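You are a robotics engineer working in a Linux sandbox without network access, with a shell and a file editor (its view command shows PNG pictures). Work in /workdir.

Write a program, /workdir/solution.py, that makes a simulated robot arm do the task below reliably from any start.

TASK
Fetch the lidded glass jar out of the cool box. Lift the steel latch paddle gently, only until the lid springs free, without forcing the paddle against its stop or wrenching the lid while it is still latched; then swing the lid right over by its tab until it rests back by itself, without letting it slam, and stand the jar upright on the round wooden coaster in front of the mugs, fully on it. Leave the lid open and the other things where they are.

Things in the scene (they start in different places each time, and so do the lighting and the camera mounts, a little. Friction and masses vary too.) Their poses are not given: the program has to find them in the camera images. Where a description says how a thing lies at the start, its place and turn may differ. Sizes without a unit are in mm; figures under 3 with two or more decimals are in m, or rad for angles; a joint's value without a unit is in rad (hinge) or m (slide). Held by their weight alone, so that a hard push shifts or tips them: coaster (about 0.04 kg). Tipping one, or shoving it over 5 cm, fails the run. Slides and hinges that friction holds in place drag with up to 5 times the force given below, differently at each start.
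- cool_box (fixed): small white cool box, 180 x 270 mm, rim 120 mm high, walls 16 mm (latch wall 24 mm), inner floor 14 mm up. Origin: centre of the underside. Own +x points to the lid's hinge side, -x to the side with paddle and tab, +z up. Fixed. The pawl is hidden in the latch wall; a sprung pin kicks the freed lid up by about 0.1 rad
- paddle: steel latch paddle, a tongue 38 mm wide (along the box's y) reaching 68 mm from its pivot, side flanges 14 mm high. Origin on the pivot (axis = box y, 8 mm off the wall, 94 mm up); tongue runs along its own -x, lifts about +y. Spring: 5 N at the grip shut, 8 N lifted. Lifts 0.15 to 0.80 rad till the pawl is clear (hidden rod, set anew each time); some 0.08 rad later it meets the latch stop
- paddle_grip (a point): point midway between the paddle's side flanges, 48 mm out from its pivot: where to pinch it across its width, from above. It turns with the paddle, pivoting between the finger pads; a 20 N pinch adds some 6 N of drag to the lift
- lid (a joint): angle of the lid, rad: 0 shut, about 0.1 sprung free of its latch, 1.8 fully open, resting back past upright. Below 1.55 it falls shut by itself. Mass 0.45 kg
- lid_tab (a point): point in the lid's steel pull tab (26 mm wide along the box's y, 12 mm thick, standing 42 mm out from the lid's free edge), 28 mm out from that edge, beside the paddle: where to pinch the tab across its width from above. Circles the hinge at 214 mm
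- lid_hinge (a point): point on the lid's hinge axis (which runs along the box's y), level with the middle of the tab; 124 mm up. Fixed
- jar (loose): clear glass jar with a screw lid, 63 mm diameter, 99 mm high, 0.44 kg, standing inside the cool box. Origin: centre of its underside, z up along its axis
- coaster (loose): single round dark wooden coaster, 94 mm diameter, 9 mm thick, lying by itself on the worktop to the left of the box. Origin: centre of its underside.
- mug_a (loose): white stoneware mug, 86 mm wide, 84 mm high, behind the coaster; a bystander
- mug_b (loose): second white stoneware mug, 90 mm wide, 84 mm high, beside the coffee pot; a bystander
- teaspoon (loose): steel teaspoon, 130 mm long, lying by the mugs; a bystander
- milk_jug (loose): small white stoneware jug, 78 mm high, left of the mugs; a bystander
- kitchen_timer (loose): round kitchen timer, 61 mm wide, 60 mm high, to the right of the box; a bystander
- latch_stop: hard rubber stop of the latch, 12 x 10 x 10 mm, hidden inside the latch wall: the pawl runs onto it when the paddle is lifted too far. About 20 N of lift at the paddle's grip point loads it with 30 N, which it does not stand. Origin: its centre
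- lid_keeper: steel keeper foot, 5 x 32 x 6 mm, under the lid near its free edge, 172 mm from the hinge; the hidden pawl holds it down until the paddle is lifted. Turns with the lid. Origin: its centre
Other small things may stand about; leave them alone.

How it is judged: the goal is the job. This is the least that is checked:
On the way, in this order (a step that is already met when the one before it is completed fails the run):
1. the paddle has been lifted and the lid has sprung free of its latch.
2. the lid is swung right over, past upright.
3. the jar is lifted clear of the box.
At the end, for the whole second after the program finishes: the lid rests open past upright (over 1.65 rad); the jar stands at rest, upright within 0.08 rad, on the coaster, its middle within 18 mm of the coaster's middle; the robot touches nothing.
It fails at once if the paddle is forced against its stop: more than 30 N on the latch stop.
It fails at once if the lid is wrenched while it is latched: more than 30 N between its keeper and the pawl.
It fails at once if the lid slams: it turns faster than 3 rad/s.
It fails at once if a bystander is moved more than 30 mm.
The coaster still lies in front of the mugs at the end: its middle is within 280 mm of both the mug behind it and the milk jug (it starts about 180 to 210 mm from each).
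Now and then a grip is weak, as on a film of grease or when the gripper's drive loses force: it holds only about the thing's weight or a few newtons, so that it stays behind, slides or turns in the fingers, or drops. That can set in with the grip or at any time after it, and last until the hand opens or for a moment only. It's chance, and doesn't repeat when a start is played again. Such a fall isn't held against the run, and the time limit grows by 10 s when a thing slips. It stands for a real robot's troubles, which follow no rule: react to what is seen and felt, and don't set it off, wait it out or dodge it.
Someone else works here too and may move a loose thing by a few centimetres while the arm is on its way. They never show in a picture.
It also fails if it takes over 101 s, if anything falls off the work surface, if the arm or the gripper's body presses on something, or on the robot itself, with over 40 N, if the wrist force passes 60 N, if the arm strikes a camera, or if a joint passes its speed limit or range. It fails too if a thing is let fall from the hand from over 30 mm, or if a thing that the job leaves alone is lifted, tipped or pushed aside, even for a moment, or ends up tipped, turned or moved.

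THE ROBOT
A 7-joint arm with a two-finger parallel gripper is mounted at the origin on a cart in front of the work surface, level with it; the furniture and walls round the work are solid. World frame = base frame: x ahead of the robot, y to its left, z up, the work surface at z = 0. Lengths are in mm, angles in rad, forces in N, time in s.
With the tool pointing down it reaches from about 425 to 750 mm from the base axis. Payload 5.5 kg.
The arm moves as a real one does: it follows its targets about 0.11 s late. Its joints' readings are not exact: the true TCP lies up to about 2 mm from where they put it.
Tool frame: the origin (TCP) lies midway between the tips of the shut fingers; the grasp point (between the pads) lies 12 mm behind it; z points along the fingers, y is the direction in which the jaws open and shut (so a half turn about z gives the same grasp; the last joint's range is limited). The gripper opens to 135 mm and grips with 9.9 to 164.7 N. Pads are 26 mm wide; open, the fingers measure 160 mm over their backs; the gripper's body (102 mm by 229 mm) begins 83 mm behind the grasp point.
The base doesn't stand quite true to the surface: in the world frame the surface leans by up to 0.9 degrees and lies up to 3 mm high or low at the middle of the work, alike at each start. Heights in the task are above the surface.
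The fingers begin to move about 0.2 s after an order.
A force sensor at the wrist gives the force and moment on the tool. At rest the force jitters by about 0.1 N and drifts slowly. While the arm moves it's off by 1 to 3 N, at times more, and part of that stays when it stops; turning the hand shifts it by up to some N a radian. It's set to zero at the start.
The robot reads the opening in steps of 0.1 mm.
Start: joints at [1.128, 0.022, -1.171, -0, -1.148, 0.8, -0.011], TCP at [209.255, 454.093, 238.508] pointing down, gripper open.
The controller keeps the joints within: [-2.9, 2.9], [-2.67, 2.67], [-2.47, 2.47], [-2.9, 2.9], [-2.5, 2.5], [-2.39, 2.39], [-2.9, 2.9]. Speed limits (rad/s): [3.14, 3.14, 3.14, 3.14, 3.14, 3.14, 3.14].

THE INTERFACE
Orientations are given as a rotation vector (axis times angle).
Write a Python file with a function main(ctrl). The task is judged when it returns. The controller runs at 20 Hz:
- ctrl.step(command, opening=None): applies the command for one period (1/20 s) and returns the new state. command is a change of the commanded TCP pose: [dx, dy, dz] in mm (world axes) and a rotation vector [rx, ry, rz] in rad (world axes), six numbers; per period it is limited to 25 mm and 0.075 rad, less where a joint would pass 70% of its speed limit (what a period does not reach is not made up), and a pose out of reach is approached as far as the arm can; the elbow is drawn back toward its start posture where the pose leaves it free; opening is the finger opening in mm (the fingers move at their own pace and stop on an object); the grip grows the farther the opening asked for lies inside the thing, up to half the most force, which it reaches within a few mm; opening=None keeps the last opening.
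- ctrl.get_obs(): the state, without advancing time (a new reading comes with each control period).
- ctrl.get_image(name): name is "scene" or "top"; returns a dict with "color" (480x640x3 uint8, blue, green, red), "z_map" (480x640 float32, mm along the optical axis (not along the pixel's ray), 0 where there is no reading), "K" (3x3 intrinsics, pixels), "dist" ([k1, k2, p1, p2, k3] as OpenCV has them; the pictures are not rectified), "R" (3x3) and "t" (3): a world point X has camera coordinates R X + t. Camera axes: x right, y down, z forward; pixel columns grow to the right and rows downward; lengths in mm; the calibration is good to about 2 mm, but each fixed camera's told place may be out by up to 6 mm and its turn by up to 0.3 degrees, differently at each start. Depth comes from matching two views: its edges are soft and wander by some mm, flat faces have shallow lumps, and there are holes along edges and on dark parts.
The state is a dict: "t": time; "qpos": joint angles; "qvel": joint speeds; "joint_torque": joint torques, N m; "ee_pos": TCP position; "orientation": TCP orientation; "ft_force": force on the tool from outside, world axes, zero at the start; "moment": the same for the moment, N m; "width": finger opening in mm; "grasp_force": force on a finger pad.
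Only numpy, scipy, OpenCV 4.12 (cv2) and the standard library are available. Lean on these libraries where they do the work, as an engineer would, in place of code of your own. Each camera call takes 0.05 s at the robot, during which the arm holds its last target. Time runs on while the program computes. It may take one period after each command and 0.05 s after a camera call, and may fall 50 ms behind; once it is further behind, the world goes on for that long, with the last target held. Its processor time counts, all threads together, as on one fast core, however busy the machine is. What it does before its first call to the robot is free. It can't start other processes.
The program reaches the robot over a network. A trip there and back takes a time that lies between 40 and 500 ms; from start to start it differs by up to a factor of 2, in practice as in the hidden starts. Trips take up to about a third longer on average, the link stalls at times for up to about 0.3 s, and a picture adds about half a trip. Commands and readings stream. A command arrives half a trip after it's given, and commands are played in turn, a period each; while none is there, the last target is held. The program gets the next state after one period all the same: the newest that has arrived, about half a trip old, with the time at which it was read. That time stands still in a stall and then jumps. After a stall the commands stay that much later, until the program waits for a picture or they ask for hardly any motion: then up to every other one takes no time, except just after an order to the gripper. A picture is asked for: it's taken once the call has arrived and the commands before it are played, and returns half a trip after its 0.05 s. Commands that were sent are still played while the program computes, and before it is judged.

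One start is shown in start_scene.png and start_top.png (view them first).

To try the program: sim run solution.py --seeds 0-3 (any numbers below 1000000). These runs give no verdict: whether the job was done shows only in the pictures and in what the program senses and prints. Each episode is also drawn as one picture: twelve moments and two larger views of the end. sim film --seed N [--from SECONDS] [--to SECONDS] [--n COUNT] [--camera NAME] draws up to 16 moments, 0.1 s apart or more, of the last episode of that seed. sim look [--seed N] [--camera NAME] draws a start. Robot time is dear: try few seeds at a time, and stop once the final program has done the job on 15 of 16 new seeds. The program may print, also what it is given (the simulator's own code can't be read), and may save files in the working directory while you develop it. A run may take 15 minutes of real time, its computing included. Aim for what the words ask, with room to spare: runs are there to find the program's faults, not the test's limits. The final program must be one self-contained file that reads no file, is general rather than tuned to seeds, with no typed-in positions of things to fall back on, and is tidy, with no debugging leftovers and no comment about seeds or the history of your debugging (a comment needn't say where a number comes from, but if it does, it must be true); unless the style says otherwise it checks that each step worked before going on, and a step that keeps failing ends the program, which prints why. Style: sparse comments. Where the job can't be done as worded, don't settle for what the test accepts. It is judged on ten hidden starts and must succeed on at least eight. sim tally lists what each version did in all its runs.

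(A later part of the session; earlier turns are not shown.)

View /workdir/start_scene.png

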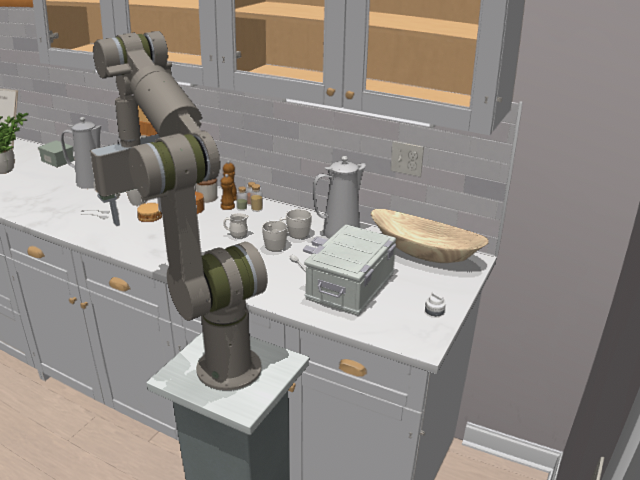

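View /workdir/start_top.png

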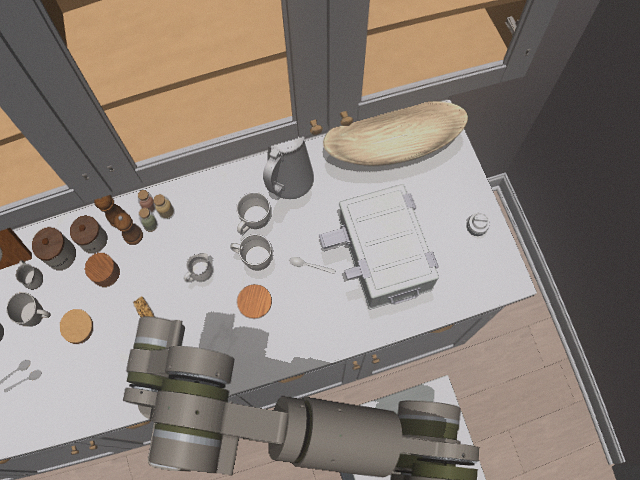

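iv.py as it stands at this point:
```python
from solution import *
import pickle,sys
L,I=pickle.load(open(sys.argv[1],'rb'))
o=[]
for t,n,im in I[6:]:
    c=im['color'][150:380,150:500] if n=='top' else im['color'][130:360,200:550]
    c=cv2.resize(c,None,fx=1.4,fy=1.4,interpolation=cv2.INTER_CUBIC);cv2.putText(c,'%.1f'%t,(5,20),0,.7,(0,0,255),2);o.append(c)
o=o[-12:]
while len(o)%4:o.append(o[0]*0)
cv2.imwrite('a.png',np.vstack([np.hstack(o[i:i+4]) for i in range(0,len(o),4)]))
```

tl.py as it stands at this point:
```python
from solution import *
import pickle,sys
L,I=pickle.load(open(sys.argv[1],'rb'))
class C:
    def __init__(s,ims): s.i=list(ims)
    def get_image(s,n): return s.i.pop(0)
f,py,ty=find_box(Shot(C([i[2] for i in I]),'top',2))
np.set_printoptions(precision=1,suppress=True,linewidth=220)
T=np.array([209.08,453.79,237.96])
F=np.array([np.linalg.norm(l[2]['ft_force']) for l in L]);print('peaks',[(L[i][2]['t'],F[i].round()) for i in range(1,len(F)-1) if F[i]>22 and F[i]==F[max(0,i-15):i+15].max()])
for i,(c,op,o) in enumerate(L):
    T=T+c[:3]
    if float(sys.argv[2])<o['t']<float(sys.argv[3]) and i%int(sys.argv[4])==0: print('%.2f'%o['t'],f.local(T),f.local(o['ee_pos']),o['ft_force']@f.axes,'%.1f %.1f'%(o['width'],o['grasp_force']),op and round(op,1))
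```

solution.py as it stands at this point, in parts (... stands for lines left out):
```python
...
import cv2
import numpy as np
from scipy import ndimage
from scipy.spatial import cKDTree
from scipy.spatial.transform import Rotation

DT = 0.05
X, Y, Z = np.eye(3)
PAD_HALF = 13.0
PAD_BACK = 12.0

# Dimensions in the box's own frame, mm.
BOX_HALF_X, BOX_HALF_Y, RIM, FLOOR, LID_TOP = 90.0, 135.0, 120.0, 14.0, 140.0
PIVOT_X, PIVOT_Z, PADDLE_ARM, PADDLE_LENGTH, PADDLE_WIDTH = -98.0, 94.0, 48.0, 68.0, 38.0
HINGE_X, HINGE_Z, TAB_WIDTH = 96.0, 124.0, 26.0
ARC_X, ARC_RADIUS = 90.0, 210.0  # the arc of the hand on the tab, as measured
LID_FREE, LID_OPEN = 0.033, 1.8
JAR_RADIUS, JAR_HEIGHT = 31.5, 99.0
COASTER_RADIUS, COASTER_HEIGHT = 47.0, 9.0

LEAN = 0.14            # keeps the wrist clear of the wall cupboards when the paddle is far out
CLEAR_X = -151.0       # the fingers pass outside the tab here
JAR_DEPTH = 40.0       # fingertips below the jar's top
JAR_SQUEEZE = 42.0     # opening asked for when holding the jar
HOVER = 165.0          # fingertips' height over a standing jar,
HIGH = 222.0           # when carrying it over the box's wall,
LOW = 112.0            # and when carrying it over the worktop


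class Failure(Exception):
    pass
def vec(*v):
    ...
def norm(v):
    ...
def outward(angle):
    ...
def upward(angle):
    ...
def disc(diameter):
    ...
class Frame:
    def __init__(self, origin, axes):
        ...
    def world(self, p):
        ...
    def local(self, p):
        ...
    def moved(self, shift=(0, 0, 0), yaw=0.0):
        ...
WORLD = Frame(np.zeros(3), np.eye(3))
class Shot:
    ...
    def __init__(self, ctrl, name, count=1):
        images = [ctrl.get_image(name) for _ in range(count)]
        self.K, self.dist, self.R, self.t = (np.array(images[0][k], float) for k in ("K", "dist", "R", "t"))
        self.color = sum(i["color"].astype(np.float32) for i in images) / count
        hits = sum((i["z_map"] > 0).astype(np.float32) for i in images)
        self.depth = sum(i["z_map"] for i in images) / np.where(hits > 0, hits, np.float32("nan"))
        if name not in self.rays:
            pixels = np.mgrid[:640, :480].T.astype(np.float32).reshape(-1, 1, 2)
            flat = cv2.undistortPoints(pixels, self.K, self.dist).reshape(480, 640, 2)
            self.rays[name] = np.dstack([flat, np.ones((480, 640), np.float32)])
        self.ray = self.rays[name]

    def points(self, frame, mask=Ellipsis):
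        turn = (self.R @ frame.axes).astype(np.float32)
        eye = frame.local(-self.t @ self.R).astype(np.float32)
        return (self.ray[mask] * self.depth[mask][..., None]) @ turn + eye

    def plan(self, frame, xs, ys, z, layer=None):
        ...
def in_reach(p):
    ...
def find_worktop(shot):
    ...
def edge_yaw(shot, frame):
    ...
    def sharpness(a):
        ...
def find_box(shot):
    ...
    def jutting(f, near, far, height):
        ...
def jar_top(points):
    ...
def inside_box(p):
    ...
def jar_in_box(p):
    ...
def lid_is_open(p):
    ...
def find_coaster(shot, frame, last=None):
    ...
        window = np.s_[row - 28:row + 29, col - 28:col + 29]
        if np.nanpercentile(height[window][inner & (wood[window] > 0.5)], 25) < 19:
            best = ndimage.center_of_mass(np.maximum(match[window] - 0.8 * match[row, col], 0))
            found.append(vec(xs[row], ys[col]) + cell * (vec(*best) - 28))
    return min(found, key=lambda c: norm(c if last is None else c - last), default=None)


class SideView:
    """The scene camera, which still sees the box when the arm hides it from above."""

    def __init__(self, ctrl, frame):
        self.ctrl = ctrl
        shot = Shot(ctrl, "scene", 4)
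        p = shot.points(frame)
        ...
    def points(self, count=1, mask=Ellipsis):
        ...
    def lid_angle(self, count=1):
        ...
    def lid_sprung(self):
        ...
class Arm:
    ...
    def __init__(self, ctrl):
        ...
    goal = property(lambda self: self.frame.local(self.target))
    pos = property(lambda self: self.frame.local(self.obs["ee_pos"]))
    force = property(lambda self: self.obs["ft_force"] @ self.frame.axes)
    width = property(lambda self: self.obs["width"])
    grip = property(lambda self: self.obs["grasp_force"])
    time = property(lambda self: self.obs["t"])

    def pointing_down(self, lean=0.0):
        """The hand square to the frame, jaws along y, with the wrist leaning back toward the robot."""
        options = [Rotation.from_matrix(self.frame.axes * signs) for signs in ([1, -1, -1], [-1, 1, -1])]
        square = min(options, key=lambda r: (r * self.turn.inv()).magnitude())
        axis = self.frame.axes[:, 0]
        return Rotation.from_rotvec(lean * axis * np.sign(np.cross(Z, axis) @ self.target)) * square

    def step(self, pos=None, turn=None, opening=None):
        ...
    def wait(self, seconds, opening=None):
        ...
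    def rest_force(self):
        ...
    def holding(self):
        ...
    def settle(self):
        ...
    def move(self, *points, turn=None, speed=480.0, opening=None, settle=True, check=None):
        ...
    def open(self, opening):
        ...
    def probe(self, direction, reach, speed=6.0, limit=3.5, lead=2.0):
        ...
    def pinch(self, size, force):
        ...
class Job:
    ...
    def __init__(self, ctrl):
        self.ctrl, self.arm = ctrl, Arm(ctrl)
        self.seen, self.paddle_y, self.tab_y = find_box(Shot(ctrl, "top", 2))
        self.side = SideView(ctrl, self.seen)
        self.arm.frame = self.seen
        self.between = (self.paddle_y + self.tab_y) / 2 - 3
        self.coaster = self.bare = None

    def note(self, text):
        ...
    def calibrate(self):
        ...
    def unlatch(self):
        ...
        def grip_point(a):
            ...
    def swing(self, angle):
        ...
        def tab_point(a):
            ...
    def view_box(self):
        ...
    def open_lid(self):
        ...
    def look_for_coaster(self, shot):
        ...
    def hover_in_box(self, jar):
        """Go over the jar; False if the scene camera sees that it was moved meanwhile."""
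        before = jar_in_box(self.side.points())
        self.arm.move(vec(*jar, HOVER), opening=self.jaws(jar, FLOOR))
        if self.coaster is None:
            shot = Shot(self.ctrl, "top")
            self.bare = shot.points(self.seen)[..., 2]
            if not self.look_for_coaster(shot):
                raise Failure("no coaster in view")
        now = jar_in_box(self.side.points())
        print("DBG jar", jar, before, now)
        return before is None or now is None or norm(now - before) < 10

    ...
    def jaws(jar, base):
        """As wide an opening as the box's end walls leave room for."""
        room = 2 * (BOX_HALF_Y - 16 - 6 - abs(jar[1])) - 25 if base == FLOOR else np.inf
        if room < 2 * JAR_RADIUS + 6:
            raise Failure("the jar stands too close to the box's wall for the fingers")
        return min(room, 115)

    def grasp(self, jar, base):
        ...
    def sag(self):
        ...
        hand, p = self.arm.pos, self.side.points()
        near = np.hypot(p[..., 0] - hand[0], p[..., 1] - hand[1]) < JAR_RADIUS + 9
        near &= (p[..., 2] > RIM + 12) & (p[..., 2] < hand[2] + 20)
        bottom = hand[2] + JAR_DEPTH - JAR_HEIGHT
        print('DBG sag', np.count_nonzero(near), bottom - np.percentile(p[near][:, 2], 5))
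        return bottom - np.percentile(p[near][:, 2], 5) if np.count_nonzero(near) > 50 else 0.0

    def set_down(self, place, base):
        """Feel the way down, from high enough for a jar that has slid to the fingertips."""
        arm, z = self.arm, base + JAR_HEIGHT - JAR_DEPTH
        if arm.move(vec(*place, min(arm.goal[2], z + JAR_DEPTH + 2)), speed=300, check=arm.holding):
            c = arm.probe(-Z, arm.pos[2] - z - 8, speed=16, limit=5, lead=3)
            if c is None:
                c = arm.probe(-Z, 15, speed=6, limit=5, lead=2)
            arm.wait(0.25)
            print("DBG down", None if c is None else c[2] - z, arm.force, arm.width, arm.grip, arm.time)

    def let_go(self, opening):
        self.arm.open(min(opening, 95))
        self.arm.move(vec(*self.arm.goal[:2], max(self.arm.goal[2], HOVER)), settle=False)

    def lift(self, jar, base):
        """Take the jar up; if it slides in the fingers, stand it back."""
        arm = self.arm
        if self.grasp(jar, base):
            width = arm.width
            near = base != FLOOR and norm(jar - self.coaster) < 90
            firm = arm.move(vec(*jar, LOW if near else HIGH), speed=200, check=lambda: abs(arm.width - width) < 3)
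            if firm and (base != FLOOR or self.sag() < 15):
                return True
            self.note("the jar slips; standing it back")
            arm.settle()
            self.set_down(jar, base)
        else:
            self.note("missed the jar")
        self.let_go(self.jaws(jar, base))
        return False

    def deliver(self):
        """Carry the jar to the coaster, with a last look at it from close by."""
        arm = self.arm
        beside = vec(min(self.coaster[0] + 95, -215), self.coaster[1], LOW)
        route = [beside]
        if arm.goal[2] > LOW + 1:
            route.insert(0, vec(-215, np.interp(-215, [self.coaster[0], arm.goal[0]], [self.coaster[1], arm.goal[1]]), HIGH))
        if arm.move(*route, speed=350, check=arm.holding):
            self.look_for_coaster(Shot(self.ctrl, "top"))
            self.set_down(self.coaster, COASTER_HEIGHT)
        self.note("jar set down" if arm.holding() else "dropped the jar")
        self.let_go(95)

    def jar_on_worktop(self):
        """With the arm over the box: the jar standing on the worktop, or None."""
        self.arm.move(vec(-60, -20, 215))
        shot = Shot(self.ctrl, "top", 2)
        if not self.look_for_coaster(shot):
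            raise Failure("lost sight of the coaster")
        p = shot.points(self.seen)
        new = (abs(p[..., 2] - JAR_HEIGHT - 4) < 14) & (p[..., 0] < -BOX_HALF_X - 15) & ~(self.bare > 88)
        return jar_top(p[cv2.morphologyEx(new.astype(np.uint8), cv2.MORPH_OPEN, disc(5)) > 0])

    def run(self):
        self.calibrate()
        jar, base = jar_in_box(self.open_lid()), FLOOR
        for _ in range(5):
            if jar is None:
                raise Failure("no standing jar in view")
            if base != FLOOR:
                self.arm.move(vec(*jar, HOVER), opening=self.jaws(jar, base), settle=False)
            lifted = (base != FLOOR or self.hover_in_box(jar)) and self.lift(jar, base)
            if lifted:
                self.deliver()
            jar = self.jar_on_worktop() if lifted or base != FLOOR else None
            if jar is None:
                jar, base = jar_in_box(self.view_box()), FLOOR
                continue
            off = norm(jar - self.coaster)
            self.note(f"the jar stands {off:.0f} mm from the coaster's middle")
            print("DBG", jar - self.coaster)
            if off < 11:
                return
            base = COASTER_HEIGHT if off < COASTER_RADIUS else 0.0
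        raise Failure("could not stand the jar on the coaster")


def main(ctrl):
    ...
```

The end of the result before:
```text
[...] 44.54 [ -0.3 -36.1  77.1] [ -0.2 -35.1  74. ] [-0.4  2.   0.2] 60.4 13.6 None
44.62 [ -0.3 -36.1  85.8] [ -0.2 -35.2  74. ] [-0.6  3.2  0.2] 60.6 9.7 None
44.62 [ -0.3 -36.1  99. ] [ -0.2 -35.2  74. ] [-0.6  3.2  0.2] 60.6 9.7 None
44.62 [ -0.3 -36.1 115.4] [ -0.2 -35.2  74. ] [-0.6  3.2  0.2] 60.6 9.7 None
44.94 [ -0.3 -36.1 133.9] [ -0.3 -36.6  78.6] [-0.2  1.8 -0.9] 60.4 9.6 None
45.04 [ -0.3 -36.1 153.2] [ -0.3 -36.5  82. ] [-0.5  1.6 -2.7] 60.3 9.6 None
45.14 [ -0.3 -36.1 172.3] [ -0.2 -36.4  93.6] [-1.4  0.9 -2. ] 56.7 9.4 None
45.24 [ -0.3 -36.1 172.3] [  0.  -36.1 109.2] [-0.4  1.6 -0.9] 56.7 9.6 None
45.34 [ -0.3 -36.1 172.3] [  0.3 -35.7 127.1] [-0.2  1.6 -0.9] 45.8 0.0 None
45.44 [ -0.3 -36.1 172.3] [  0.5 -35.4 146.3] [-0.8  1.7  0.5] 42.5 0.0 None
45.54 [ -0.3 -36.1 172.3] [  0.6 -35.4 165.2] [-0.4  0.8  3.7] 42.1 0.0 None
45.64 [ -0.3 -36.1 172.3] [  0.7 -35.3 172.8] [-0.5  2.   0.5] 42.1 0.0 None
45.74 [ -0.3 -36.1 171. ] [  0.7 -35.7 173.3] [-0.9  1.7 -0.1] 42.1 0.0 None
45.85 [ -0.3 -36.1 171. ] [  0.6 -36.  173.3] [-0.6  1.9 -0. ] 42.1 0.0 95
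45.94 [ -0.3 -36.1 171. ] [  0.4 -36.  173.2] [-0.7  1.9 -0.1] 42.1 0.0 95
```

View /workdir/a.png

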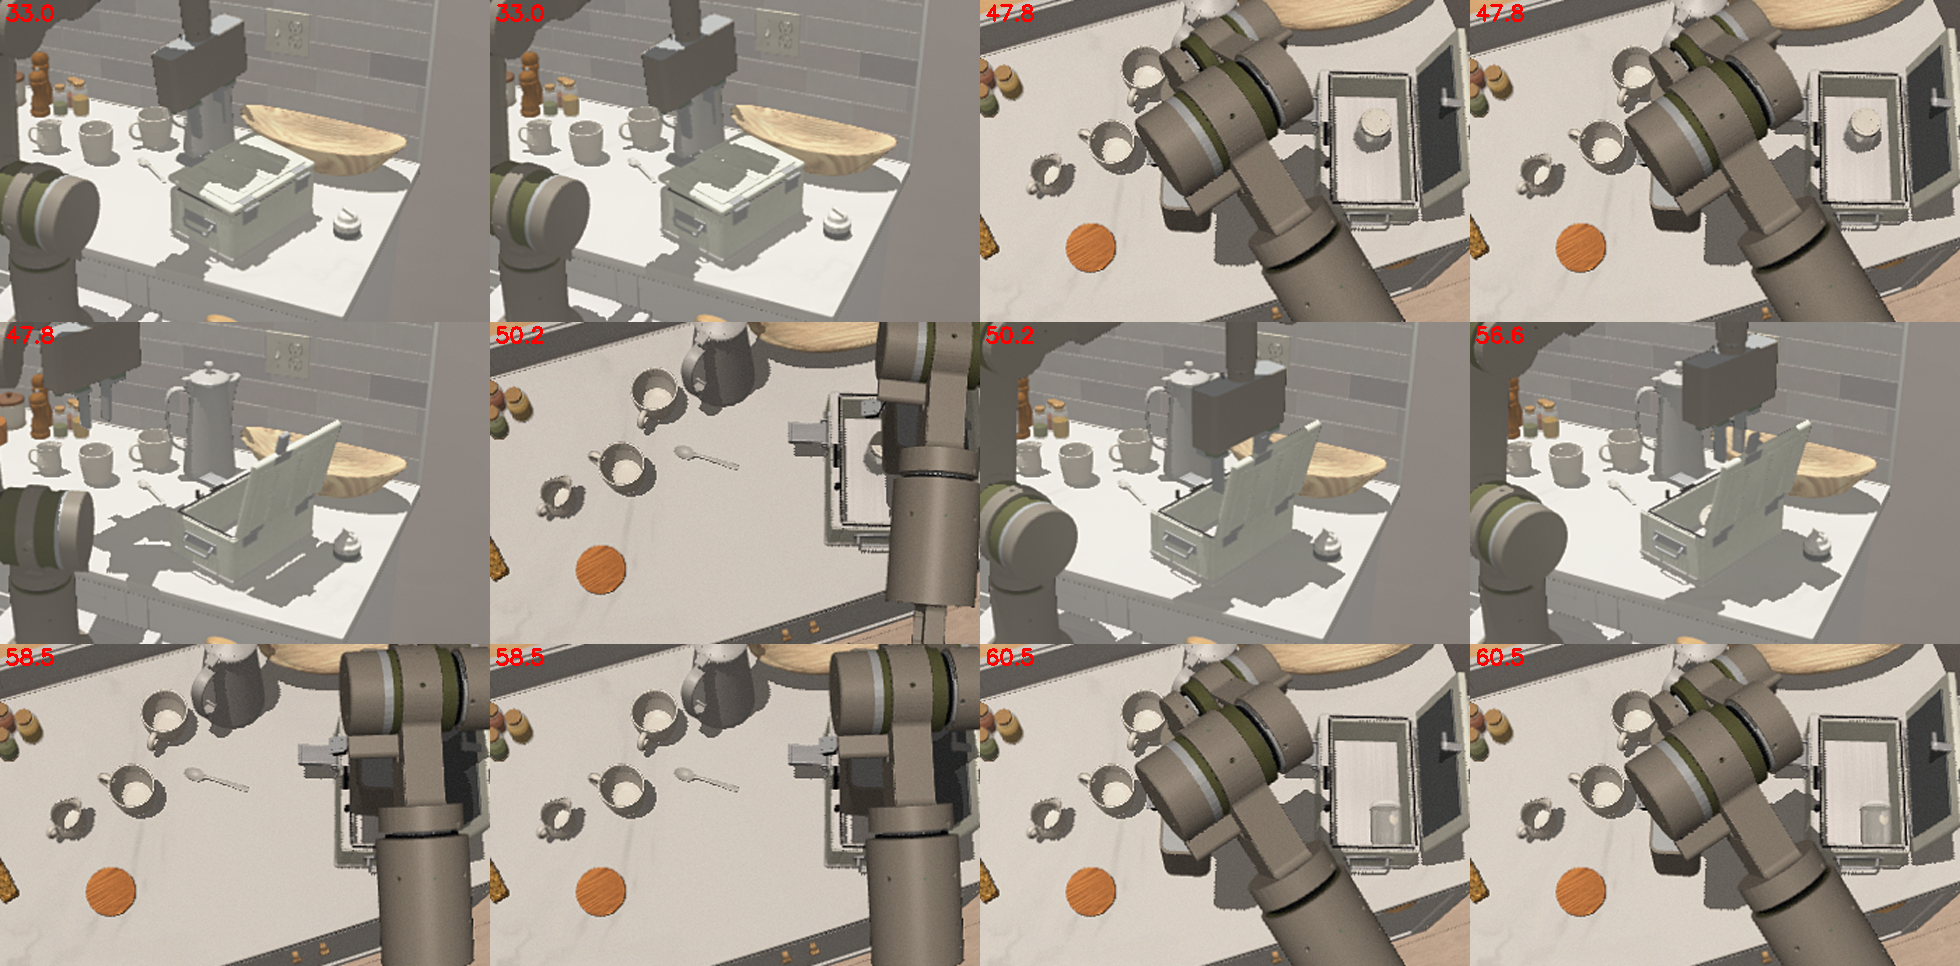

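```bash
cd /workdir; python3 iv.py d/r812325712.pk; python3 tl.py d/r812325712.pk 67 82 5 | cut -c1-110
```

View /workdir/a.png

```text
peaks [(39.5833, np.float64(26.0))]
67.35 [-69.  -20.7 215.9] [-56.4 -21.7 219.1] [ 1.1 -0.1 -0.1] 94.9 0.0 115
67.60 [-132.8  -16.2  202.4] [-74.5 -22.1 217.4] [2.6 0.3 0.6] 104.5 0.0 115
67.85 [-215.6  -10.4  184.9] [-139.1  -19.9  200.5] [ 2.3  0.  -1.5] 114.9 0.0 115
68.10 [-279.3   -6.   171.4] [-222.7   -9.6  183.3] [ 0.5  0.2 -0.3] 114.9 0.0 115
68.35 [-292.5   -5.1  163.3] [-282.    -6.1  170.9] [ 0.1 -0.2 -0.4] 114.9 0.0 None
68.60 [-292.5   -5.1  127.9] [-293.3   -6.4  164.6] [ 1.6 -0.5  2.2] 114.9 0.0 None
68.85 [-292.5   -5.1  116.7] [-292.9   -5.2  127.9] [ 1.2 -0.8 -1.2] 114.9 0.0 None
69.10 [-292.5   -5.1  116.7] [-292.8   -5.1  117.4] [ 1.3 -0.2  0.2] 114.9 0.0 None
69.35 [-292.5   -5.1  113.7] [-292.8   -4.9  117.2] [1.5 0.1 0.4] 114.9 0.0 None
69.60 [-292.5   -5.1  111.3] [-292.9   -4.8  114.7] [1.4 0.1 0. ] 114.9 0.0 None
69.85 [-292.5   -5.1  108.7] [-292.8   -5.   111.6] [ 1.2 -0.3  0.3] 114.9 0.0 None
70.10 [-292.5   -5.1  105.9] [-292.9   -5.   108.9] [ 0.9 -0.4 -0.1] 114.9 0.0 None
70.35 [-292.5   -5.1  103. ] [-292.9   -5.   106.1] [ 0.7 -0.2  0.1] 114.9 0.0 None
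70.60 [-292.5   -5.1   81.6] [-292.9   -5.   102.7] [ 1.2 -0.5  0.6] 114.9 0.0 None
70.85 [-292.5   -5.1   71.7] [-293.    -5.2   80.3] [ 1.3 -0.3 -1. ] 114.9 0.0 None
71.10 [-292.5   -5.1   71.7] [-293.    -5.2   72. ] [1.5 0.2 0. ] 114.9 0.0 110.9
71.34 [-292.5   -5.1   71.7] [-293.    -5.2   72. ] [ 1.3  0.  -0.3] 114.9 0.0 90.9
71.60 [-292.5   -5.1   71.7] [-293.    -5.2   72. ] [ 1.5  0.  -0.1] 99.9 0.0 77.0
71.85 [-292.5   -5.1   71.7] [-293.    -5.2   72. ] [ 1.3  0.1 -0.1] 81.0 0.0 69.5
72.10 [-292.5   -5.1   71.7] [-293.    -5.2   72. ] [ 1.6 -0.1 -0. ] 72.6 0.0 62.0
72.35 [-292.5   -5.1   71.7] [-293.1   -5.1   72. ] [1.4 0.9 0.3] 65.1 0.6 42.0
72.60 [-292.5   -5.1   73.2] [-293.    -5.2   72. ] [ 1.6 -1.4  2.4] 59.9 82.3 None
72.85 [-292.5   -5.1  104.3] [-293.1   -5.    72.2] [ 2.4 -1.  -7.3] 59.9 82.3 None
73.09 [-292.5   -5.1  115.7] [-293.    -4.9  101.2] [ 0.8 -1.4 -3.9] 59.9 82.4 None
73.35 [-287.3   -4.5  115.7] [-293.    -4.7  115.3] [ 1.6  0.1 -4.4] 59.9 82.3 None
73.59 [-247.     0.   115.7] [-286.7   -2.9  119.3] [-0.9  0.8 -2.9] 59.9 82.3 None
73.85 [-212.3    3.9  115.7] [-243.3    0.5  117.8] [ 0.5 -1.  -4. ] 59.9 82.4 None
74.10 [-210.9    4.1  115.7] [-211.8    4.1  116.7] [ 2.6  0.2 -4.6] 59.9 82.4 None
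74.59 [-231.1    4.1  115.2] [-210.5    4.5  116.3] [ 1.1 -0.1 -4.4] 59.9 82.4 None
74.83 [-280.1    4.1  114.1] [-232.9    5.   115.9] [ 1.9  0.4 -5.1] 59.9 82.3 None
75.08 [-300.3    4.1  113.7] [-281.6    4.7  114.8] [ 0.6 -0.5 -5.2] 59.9 82.4 None
75.34 [-300.3    4.1  113.7] [-300.6    4.1  114.1] [ 0.8 -0.4 -4.4] 59.9 82.3 None
75.59 [-300.3    4.1  112.1] [-300.6    4.   114.2] [ 1.2 -0.  -4.3] 59.9 82.4 None
75.84 [-300.3    4.1  110.6] [-300.9    4.6  114. ] [ 0.9 -0.1 -4.4] 59.9 82.3 None
76.09 [-300.3    4.1  110.2] [-300.9    4.6  113.7] [ 0.5  0.8 -3.5] 59.9 82.4 None
76.34 [-300.3    4.1  108.4] [-300.6    4.1  111.5] [ 1.3  0.1 -4. ] 59.9 82.3 None
76.59 [-300.3    4.1  106.2] [-300.5    3.9  109.2] [ 1.4 -0.5 -4.5] 59.9 82.4 None
76.84 [-300.3    4.1  103.3] [-300.7    4.1  106.3] [ 1.1  0.2 -4.4] 59.9 82.4 None
77.09 [-300.3    4.1  100.7] [-300.7    4.1  103.6] [ 1.5 -0.2 -4.6] 59.9 82.4 None
77.34 [-300.3    4.1   98. ] [-300.7    4.1  101. ] [ 1.4  0.1 -4.5] 59.9 82.4 None
77.59 [-300.3    4.1   95.4] [-300.8    4.1   98.4] [ 1.4 -0.1 -4. ] 59.9 82.4 None
77.84 [-300.3    4.1   92.8] [-300.8    4.1   95.7] [ 0.8 -0.  -4.1] 59.9 82.4 None
78.09 [-300.3    4.1   90.2] [-300.8    4.1   93.1] [ 1.4  0.  -3.8] 59.9 82.4 None
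78.34 [-300.3    4.1   87.5] [-300.8    4.1   90.5] [ 0.8 -0.1 -4.3] 59.9 82.3 None
78.59 [-300.3    4.1   84.9] [-300.8    4.1   87.9] [ 1.1  0.2 -4.5] 59.9 82.4 None
78.84 [-300.3    4.1   82.2] [-300.9    4.1   85.2] [ 1.3  0.2 -4.4] 59.9 82.3 None
79.09 [-300.3    4.1   79.6] [-300.9    4.1   82.6] [ 1.  -0.1 -4.4] 59.9 82.3 None
79.34 [-300.3    4.1   77.1] [-300.9    4.1   79.9] [ 1.1 -0.1 -4.8] 59.9 82.4 None
79.59 [-300.3    4.1   76.1] [-300.9    4.1   77.4] [ 1.2 -0.2 -4.4] 59.9 82.4 None
79.83 [-300.3    4.1   74.6] [-300.9    4.1   76.7] [ 1.4 -0.5 -4.1] 59.9 82.3 None
80.09 [-300.3    4.1   73.1] [-300.9    4.1   75.1] [ 1.  -0.3 -4.3] 59.9 82.3 None
80.34 [-300.3    4.1   71.6] [-300.9    4.    73.4] [ 1.3 -0.2 -4.2] 59.9 82.4 None
80.59 [-300.3    4.1   70.1] [-300.9    4.    72. ] [ 1.5 -0.2 -4.3] 59.9 82.3 None
80.84 [-300.3    4.1   70.5] [-301.     4.1   71.9] [ 2.7 -3.8 14.9] 59.9 82.4 None
81.09 [-300.3    4.1   70.5] [-301.     4.1   71.9] [ 2.8 -3.6 14.9] 59.9 82.4 95
81.34 [-300.3    4.1   70.5] [-301.     4.1   71.9] [ 2.6 -1.4  7.1] 60.7 2.8 95
81.59 [-300.3    4.1   70.5] [-301.1    4.3   71.4] [ 1.1 -1.5  0.4] 93.7 0.5 95
81.84 [-300.3    4.1   99.1] [-300.8    4.4   71.4] [ 1.1 -0.7  0.6] 94.9 0.3 None
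```

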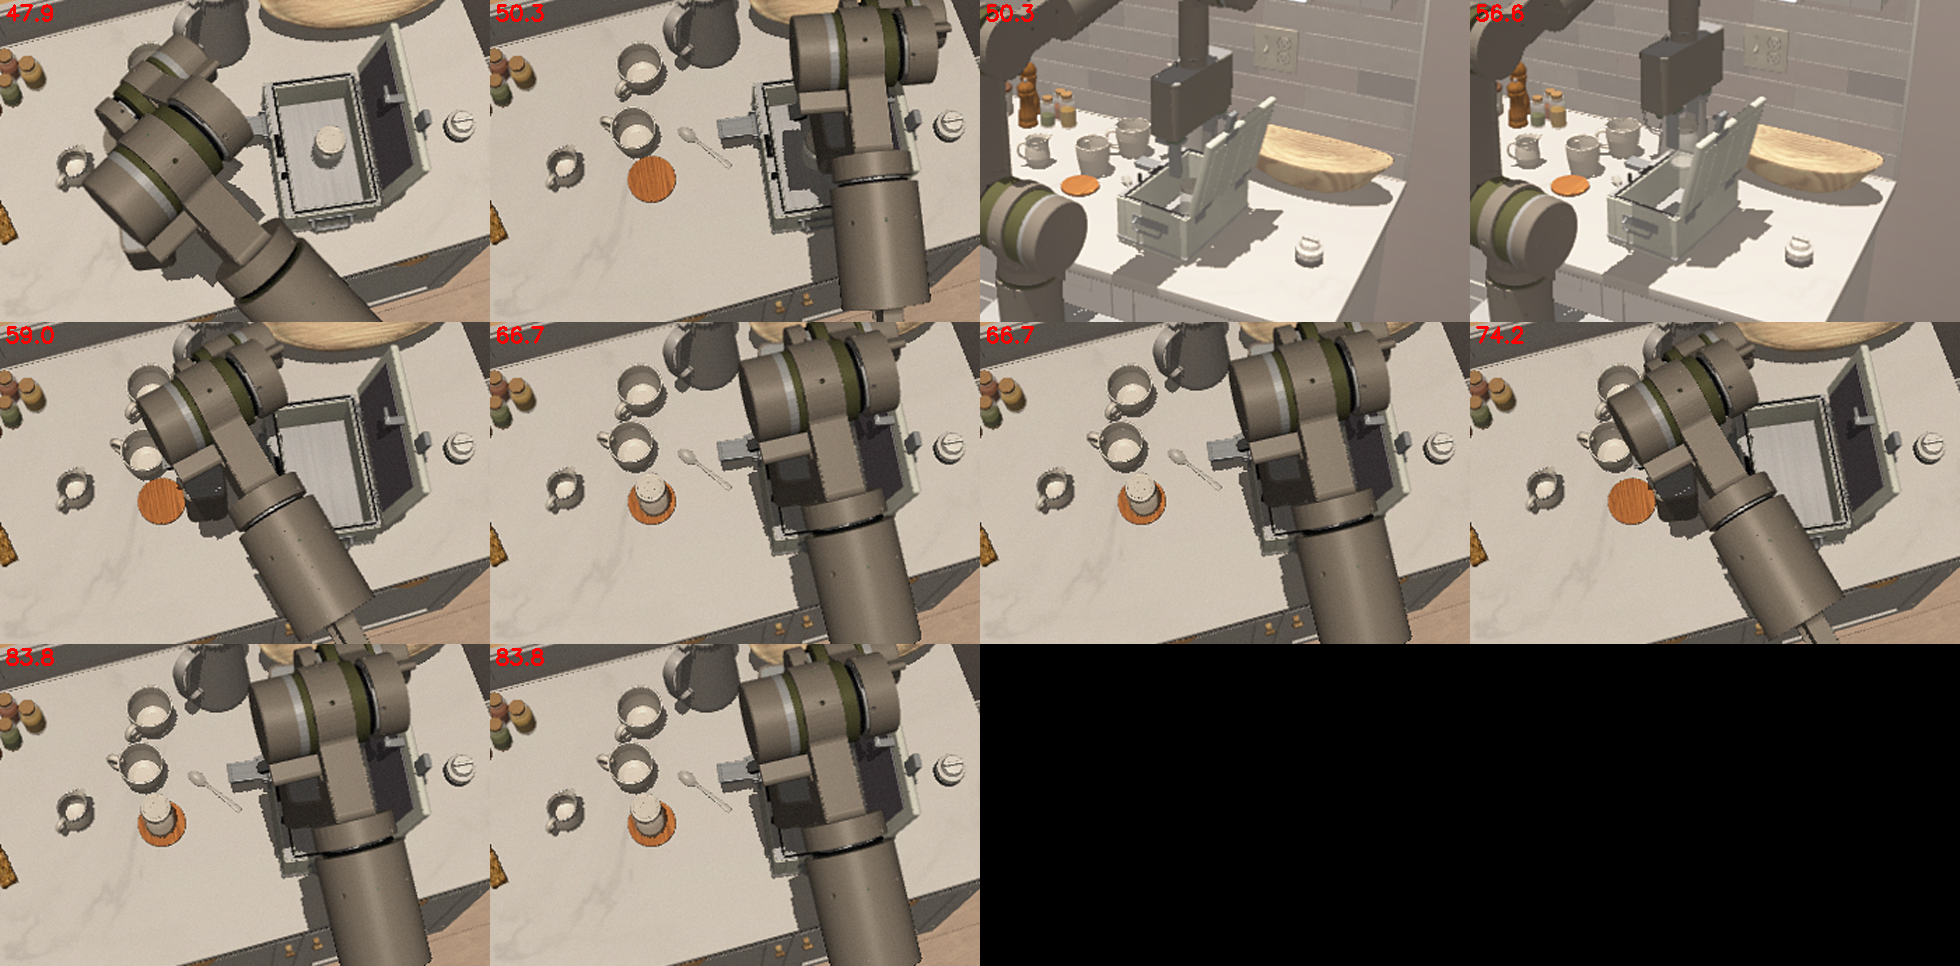

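```bash
cd /workdir; python3 - <<'E'
s=open('solution.py').read()
def rep(a,b):
    global s
    assert s.count(a)==1,a
    s=s.replace(a,b)
def between(a,b,new):
    global s
    i=s.index(a);j=s.index(b,i);s=s[:i]+new+s[j:]
rep("ARC_X, ARC_RADIUS = 90.0, 210.0","ARC_X, ARC_RADIUS = 88.5, 208.5")
rep("PAD_BACK = 12.0\n","PAD_BACK = 12.0\nFINGER = 12.5\n")
rep("abs(jar[1])) - 25 if","abs(jar[1]) - FINGER) if")
rep("        self.ray = self.rays[name]\n","        self.ray, self.eye = self.rays[name], -self.t @ self.R\n")
rep("frame.local(-self.t @ self.R)","frame.local(self.eye)")
rep("class SideView:",'''class Surroundings:
    """What stands on the worktop to the left of the box, seen before the jar comes out."""

    def __init__(self, p):
        self.heights = p[..., 2]
        tall = (p[..., 2] > 30) & (p[..., 2] < 135) & (p[..., 0] < -185) & in_view(p)
        self.points = p[cv2.morphologyEx(tall.astype(np.uint8), cv2.MORPH_OPEN, disc(3)) > 0][:, :2]

    def gap(self, spots):
        """The least room between a jar at any of the spots and its neighbours."""
        return cKDTree(self.points).query(spots)[0].min() - JAR_RADIUS

    def stance(self, centre, opening, play):
        """A spot within play of the centre, and a turn of the jaws, that keep clear of neighbours."""
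        near = self.points[np.hypot(*(self.points - centre).T) < 130]

        def merit(choice):
            shift, yaw = choice
            x, y = (near - centre - shift).T
            across, along = x * np.cos(yaw) + y * np.sin(yaw), y * np.cos(yaw) - x * np.sin(yaw)
            fingers = np.hypot(np.maximum(abs(across) - PAD_HALF, 0), np.maximum(abs(along) - opening / 2 - FINGER, 0))
            room = fingers.min(initial=20) + (np.hypot(x, y) - JAR_RADIUS).min(initial=14)
            return room - 2 * abs(yaw) - 0.6 * norm(shift)

        shifts = [np.zeros(2)] + [play * vec(np.cos(a), np.sin(a)) for a in np.arange(8) * np.pi / 4]
        shift, yaw = max(((s, a) for s in shifts for a in np.linspace(-1.4, 1.4, 15)), key=merit)
        return centre + shift, yaw


class SideView:''')
rep(" & in_view(p)"," & (p[..., 0] > -800) & (abs(p[..., 1]) < 450)")
rep('''    def pointing_down(self, lean=0.0):
        """The hand square to the frame, jaws along y, with the wrist leaning back toward the robot."""
''','''    def pointing_down(self, lean=0.0, yaw=0.0):
        """The jaws turned by yaw from the frame's y, the wrist leaning back toward the robot."""
''')
rep("return Rotation.from_rotvec(lean * axis * np.sign(np.cross(Z, axis) @ self.target)) * square",
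"""back = Rotation.from_rotvec(lean * axis * np.sign(np.cross(Z, axis) @ self.target))
        return back * Rotation.from_rotvec(yaw * self.frame.axes[:, 2]) * square""")
rep('''        self.seen, self.paddle_y, self.tab_y = find_box(Shot(ctrl, "top", 2))
''','''        shot = Shot(ctrl, "top", 2)
        self.seen, self.paddle_y, self.tab_y = find_box(shot)
        self.eye = self.seen.local(shot.eye)[:2]
''')
rep("self.coaster = self.bare = None","self.coaster = self.around = None")
rep("self.bare = shot.points(self.seen)[..., 2]","self.around = Surroundings(shot.points(self.seen))")
rep("~(self.bare > 88)","~(self.around.heights > 88)")
rep("return min(room, 115)","return min(room, 115) if base == FLOOR else 88")
rep('''        room = 2 * (BOX_HALF_Y - 16 - 6 - abs(jar[1]) - FINGER) if base == FLOOR else np.inf
''','''        if base != FLOOR:
            return 88
        room = 2 * (BOX_HALF_Y - 16 - 6 - abs(jar[1]) - FINGER)
''')
rep("return min(room, 115) if base == FLOOR else 88","return min(room, 115)")
between("    def set_down","    def jar_on_worktop",'''    def set_down(self, place, base):
        """Feel the way down, from high enough for a jar that has slid to the fingertips."""
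        arm, z = self.arm, base + JAR_HEIGHT - JAR_DEPTH
        if arm.move(vec(*place, min(arm.goal[2], z + JAR_DEPTH + 2)), speed=300, check=arm.holding):
            c = arm.probe(-Z, arm.pos[2] - z - 8, speed=16, limit=5, lead=3)
            if c is None:
                c = arm.probe(-Z, 15, limit=5)
            arm.wait(0.25)
            print("DBG down", None if c is None else c[2] - z, arm.force, arm.width, arm.grip, arm.time)

    def let_go(self):
        self.arm.open(RELEASE)
        self.arm.move(vec(*self.arm.goal[:2], max(self.arm.goal[2], HOVER)), settle=False)

    def lift(self, jar, base):
        """Take the jar up; if the grip weakens or the jar slides, stand it back."""
        arm = self.arm
        if self.grasp(jar, base):
            width = arm.width

            def firm():
                return abs(arm.width - width) < 3 and arm.grip > 40

            near = base != FLOOR and norm(jar - self.coaster) < 90
            if arm.move(vec(*jar, LOW if near else HIGH), speed=200, check=firm):
                if base != FLOOR:
                    return True
                sag = self.sag()
                arm.step()
                if sag < 15 and firm():
                    return True
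            self.note("the jar slips; standing it back")
            arm.settle()
            self.set_down(jar, base)
        else:
            self.note("missed the jar")
        self.let_go()
        return False

    def deliver(self):
        """Carry the jar to the coaster, with a last look at it from close by."""
        arm = self.arm
        start, route = arm.goal[:2], []
        if arm.goal[2] > LOW + 1 and start[0] > OUTSIDE_X:
            start = start + (self.coaster - start) * (OUTSIDE_X - start[0]) / (self.coaster[0] - start[0])
            route.append(vec(*start, HIGH))
        beside = vec(min(self.coaster[0] + 95, OUTSIDE_X), self.coaster[1])
        z = LOW if self.around.gap(np.linspace(start, beside, 30)) > 25 else HOVER
        if z > arm.goal[2]:
            route.append(vec(*start, z))
        if arm.move(*route, vec(*beside, z), turn=arm.pointing_down(), speed=350, check=arm.holding):
            self.look_for_coaster(Shot(self.ctrl, "top"))
            spot, yaw = self.around.stance(self.coaster, RELEASE, 6)
            route = [vec(*spot, z)]
            if z == LOW and self.around.gap(np.linspace(beside, spot, 30)) < 15:
                route = [vec(*beside, HOVER), vec(*spot, HOVER)]
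            print("DBG stance", spot - self.coaster, yaw, route, self.around.gap([spot]))
            arm.move(*route, turn=arm.pointing_down(yaw=yaw), speed=300, settle=False, check=arm.holding)
            self.set_down(spot, COASTER_HEIGHT)
        self.note("jar set down" if arm.holding() else "dropped the jar")
        self.let_go()

    def unblur(self, jar):
        """Soft depth edges draw the jar's top toward the camera."""
        return None if jar is None else jar + 3 * (jar - self.eye) / norm(jar - self.eye)

''')
rep("self.arm.move(vec(-60, -20, 215))","self.arm.move(vec(-60, -20, 215), turn=self.arm.pointing_down())")
rep("return jar_top(p[cv2.morphologyEx(new.astype(np.uint8), cv2.MORPH_OPEN, disc(5)) > 0])","return self.unblur(jar_top(p[cv2.morphologyEx(new.astype(np.uint8), cv2.MORPH_OPEN, disc(5)) > 0]))")
rep("jar_in_box(self.open_lid())","self.unblur(jar_in_box(self.open_lid()))")
rep("jar_in_box(self.view_box())","self.unblur(jar_in_box(self.view_box()))")
rep('''                self.arm.move(vec(*jar, HOVER), opening=self.jaws(jar, base), settle=False)
''','''                opening = self.jaws(jar, base)
                turn = self.arm.pointing_down(yaw=self.around.stance(jar, opening, 0)[1])
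                self.arm.move(vec(*jar, HOVER), turn=turn, opening=opening, settle=False)
''')
rep("if off < 11:","if off < 12:")
rep("JAR_DEPTH = 40.0 ","OUTSIDE_X = -215.0     # the jar passes outside the paddle here\nJAR_DEPTH = 40.0 ")
rep("HOVER = 165.0 ","RELEASE = 78.0         # and when letting it go\nHOVER = 165.0 ")
open('solution.py','w').write(s)
E
cat > t4.py <<'E'
from solution import *
import pickle,glob,time
np.set_printoptions(precision=1,suppress=True)
class C:
    def __init__(s,ims): s.i=list(ims)
    def get_image(s,n): return s.i.pop(0)
o=[]
for fn in sorted(glob.glob('d/r*')+glob.glob('old/r*')):
    L,I=pickle.load(open(fn,'rb'))
    f,_,_=find_box(Shot(C([i[2] for i in I]),'top',2))
    T=[(t,im) for t,n,im in I[6:] if n=='top']
    T=[x for x in T if sum(y[0]==x[0] for y in T)==1]
    if not T or '6691' in fn: continue
    s=Shot(C([T[0][1]]),'top');c=find_coaster(s,f)
    if c is None: print(fn,'none');continue
    t0=time.time();A=Surroundings(s.points(f));sp,yaw=A.stance(c,78,6);b=vec(min(c[0]+95,-215),c[1])
    print(fn,c,sp-c,round(yaw,1),'gap',A.gap([c]).round(),A.gap(np.linspace(vec(-215,c[1]/2),b,30)).round(),A.gap(np.linspace(b,sp,30)).round(),round(time.time()-t0,3))
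    im=s.plan(f,np.arange(-600,-100,1.6),np.arange(-200,250,1.6),6).astype('u1')
    px=lambda p:(int((p[1]+200)/1.6),int((p[0]+600)/1.6))
    for p in A.points: cv2.circle(im,px(p),0,(0,0,255))
    d=vec(-np.sin(yaw),np.cos(yaw))*51;cv2.line(im,px(sp-d),px(sp+d),(255,0,0),16);cv2.circle(im,px(sp),20,(0,255,0),1);o.append(im)
while len(o)%7:o.append(o[0]*0)
cv2.imwrite('a.png',np.vstack([np.hstack(o[i:i+7]) for i in range(0,len(o),7)]))
E
python3 t4.py
```

View /workdir/a.png

```text
d/r520392740.pk [-460. -111.] [0. 0.] 0.0 gap 133.0 137.0 129.0 0.013
d/r635577384.pk [-507.9 -197.3] [0. 0.] 0.0 gap 93.0 123.0 93.0 0.014
d/r746620173.pk none
d/r770106973.pk none
d/r789350467.pk none
d/r812325712.pk none
old/r171814972.pk [-386.8   26. ] [0. 0.] 0.2 gap 39.0 57.0 35.0 0.021
old/r191891780.pk [-448.3 -145.1] [0. 0.] 0.0 gap 78.0 146.0 78.0 0.017
old/r285769029.pk [-329.5  -82.9] [0. 0.] 0.0 gap 74.0 72.0 74.0 0.017
old/r306530612.pk [-318.   -87.9] [0. 0.] 0.0 gap 104.0 119.0 104.0 0.018
old/r356664046.pk none
old/r360239805.pk none
old/r365806460.pk [-470.  -121.4] [0. 0.] 0.0 gap 97.0 121.0 97.0 0.011
old/r368494623.pk none
old/r790842315.pk [-374.5  -80.7] [0. 0.] 0.0 gap 166.0 206.0 166.0 0.014
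old/r794068056.pk none
old/r796569211.pk none
old/r815473912.pk none
old/r82340625.pk none
old/r918435503.pk [-448.2 -145.1] [0. 0.] 0.0 gap 78.0 129.0 78.0 0.011
old/r924505512.pk none
```

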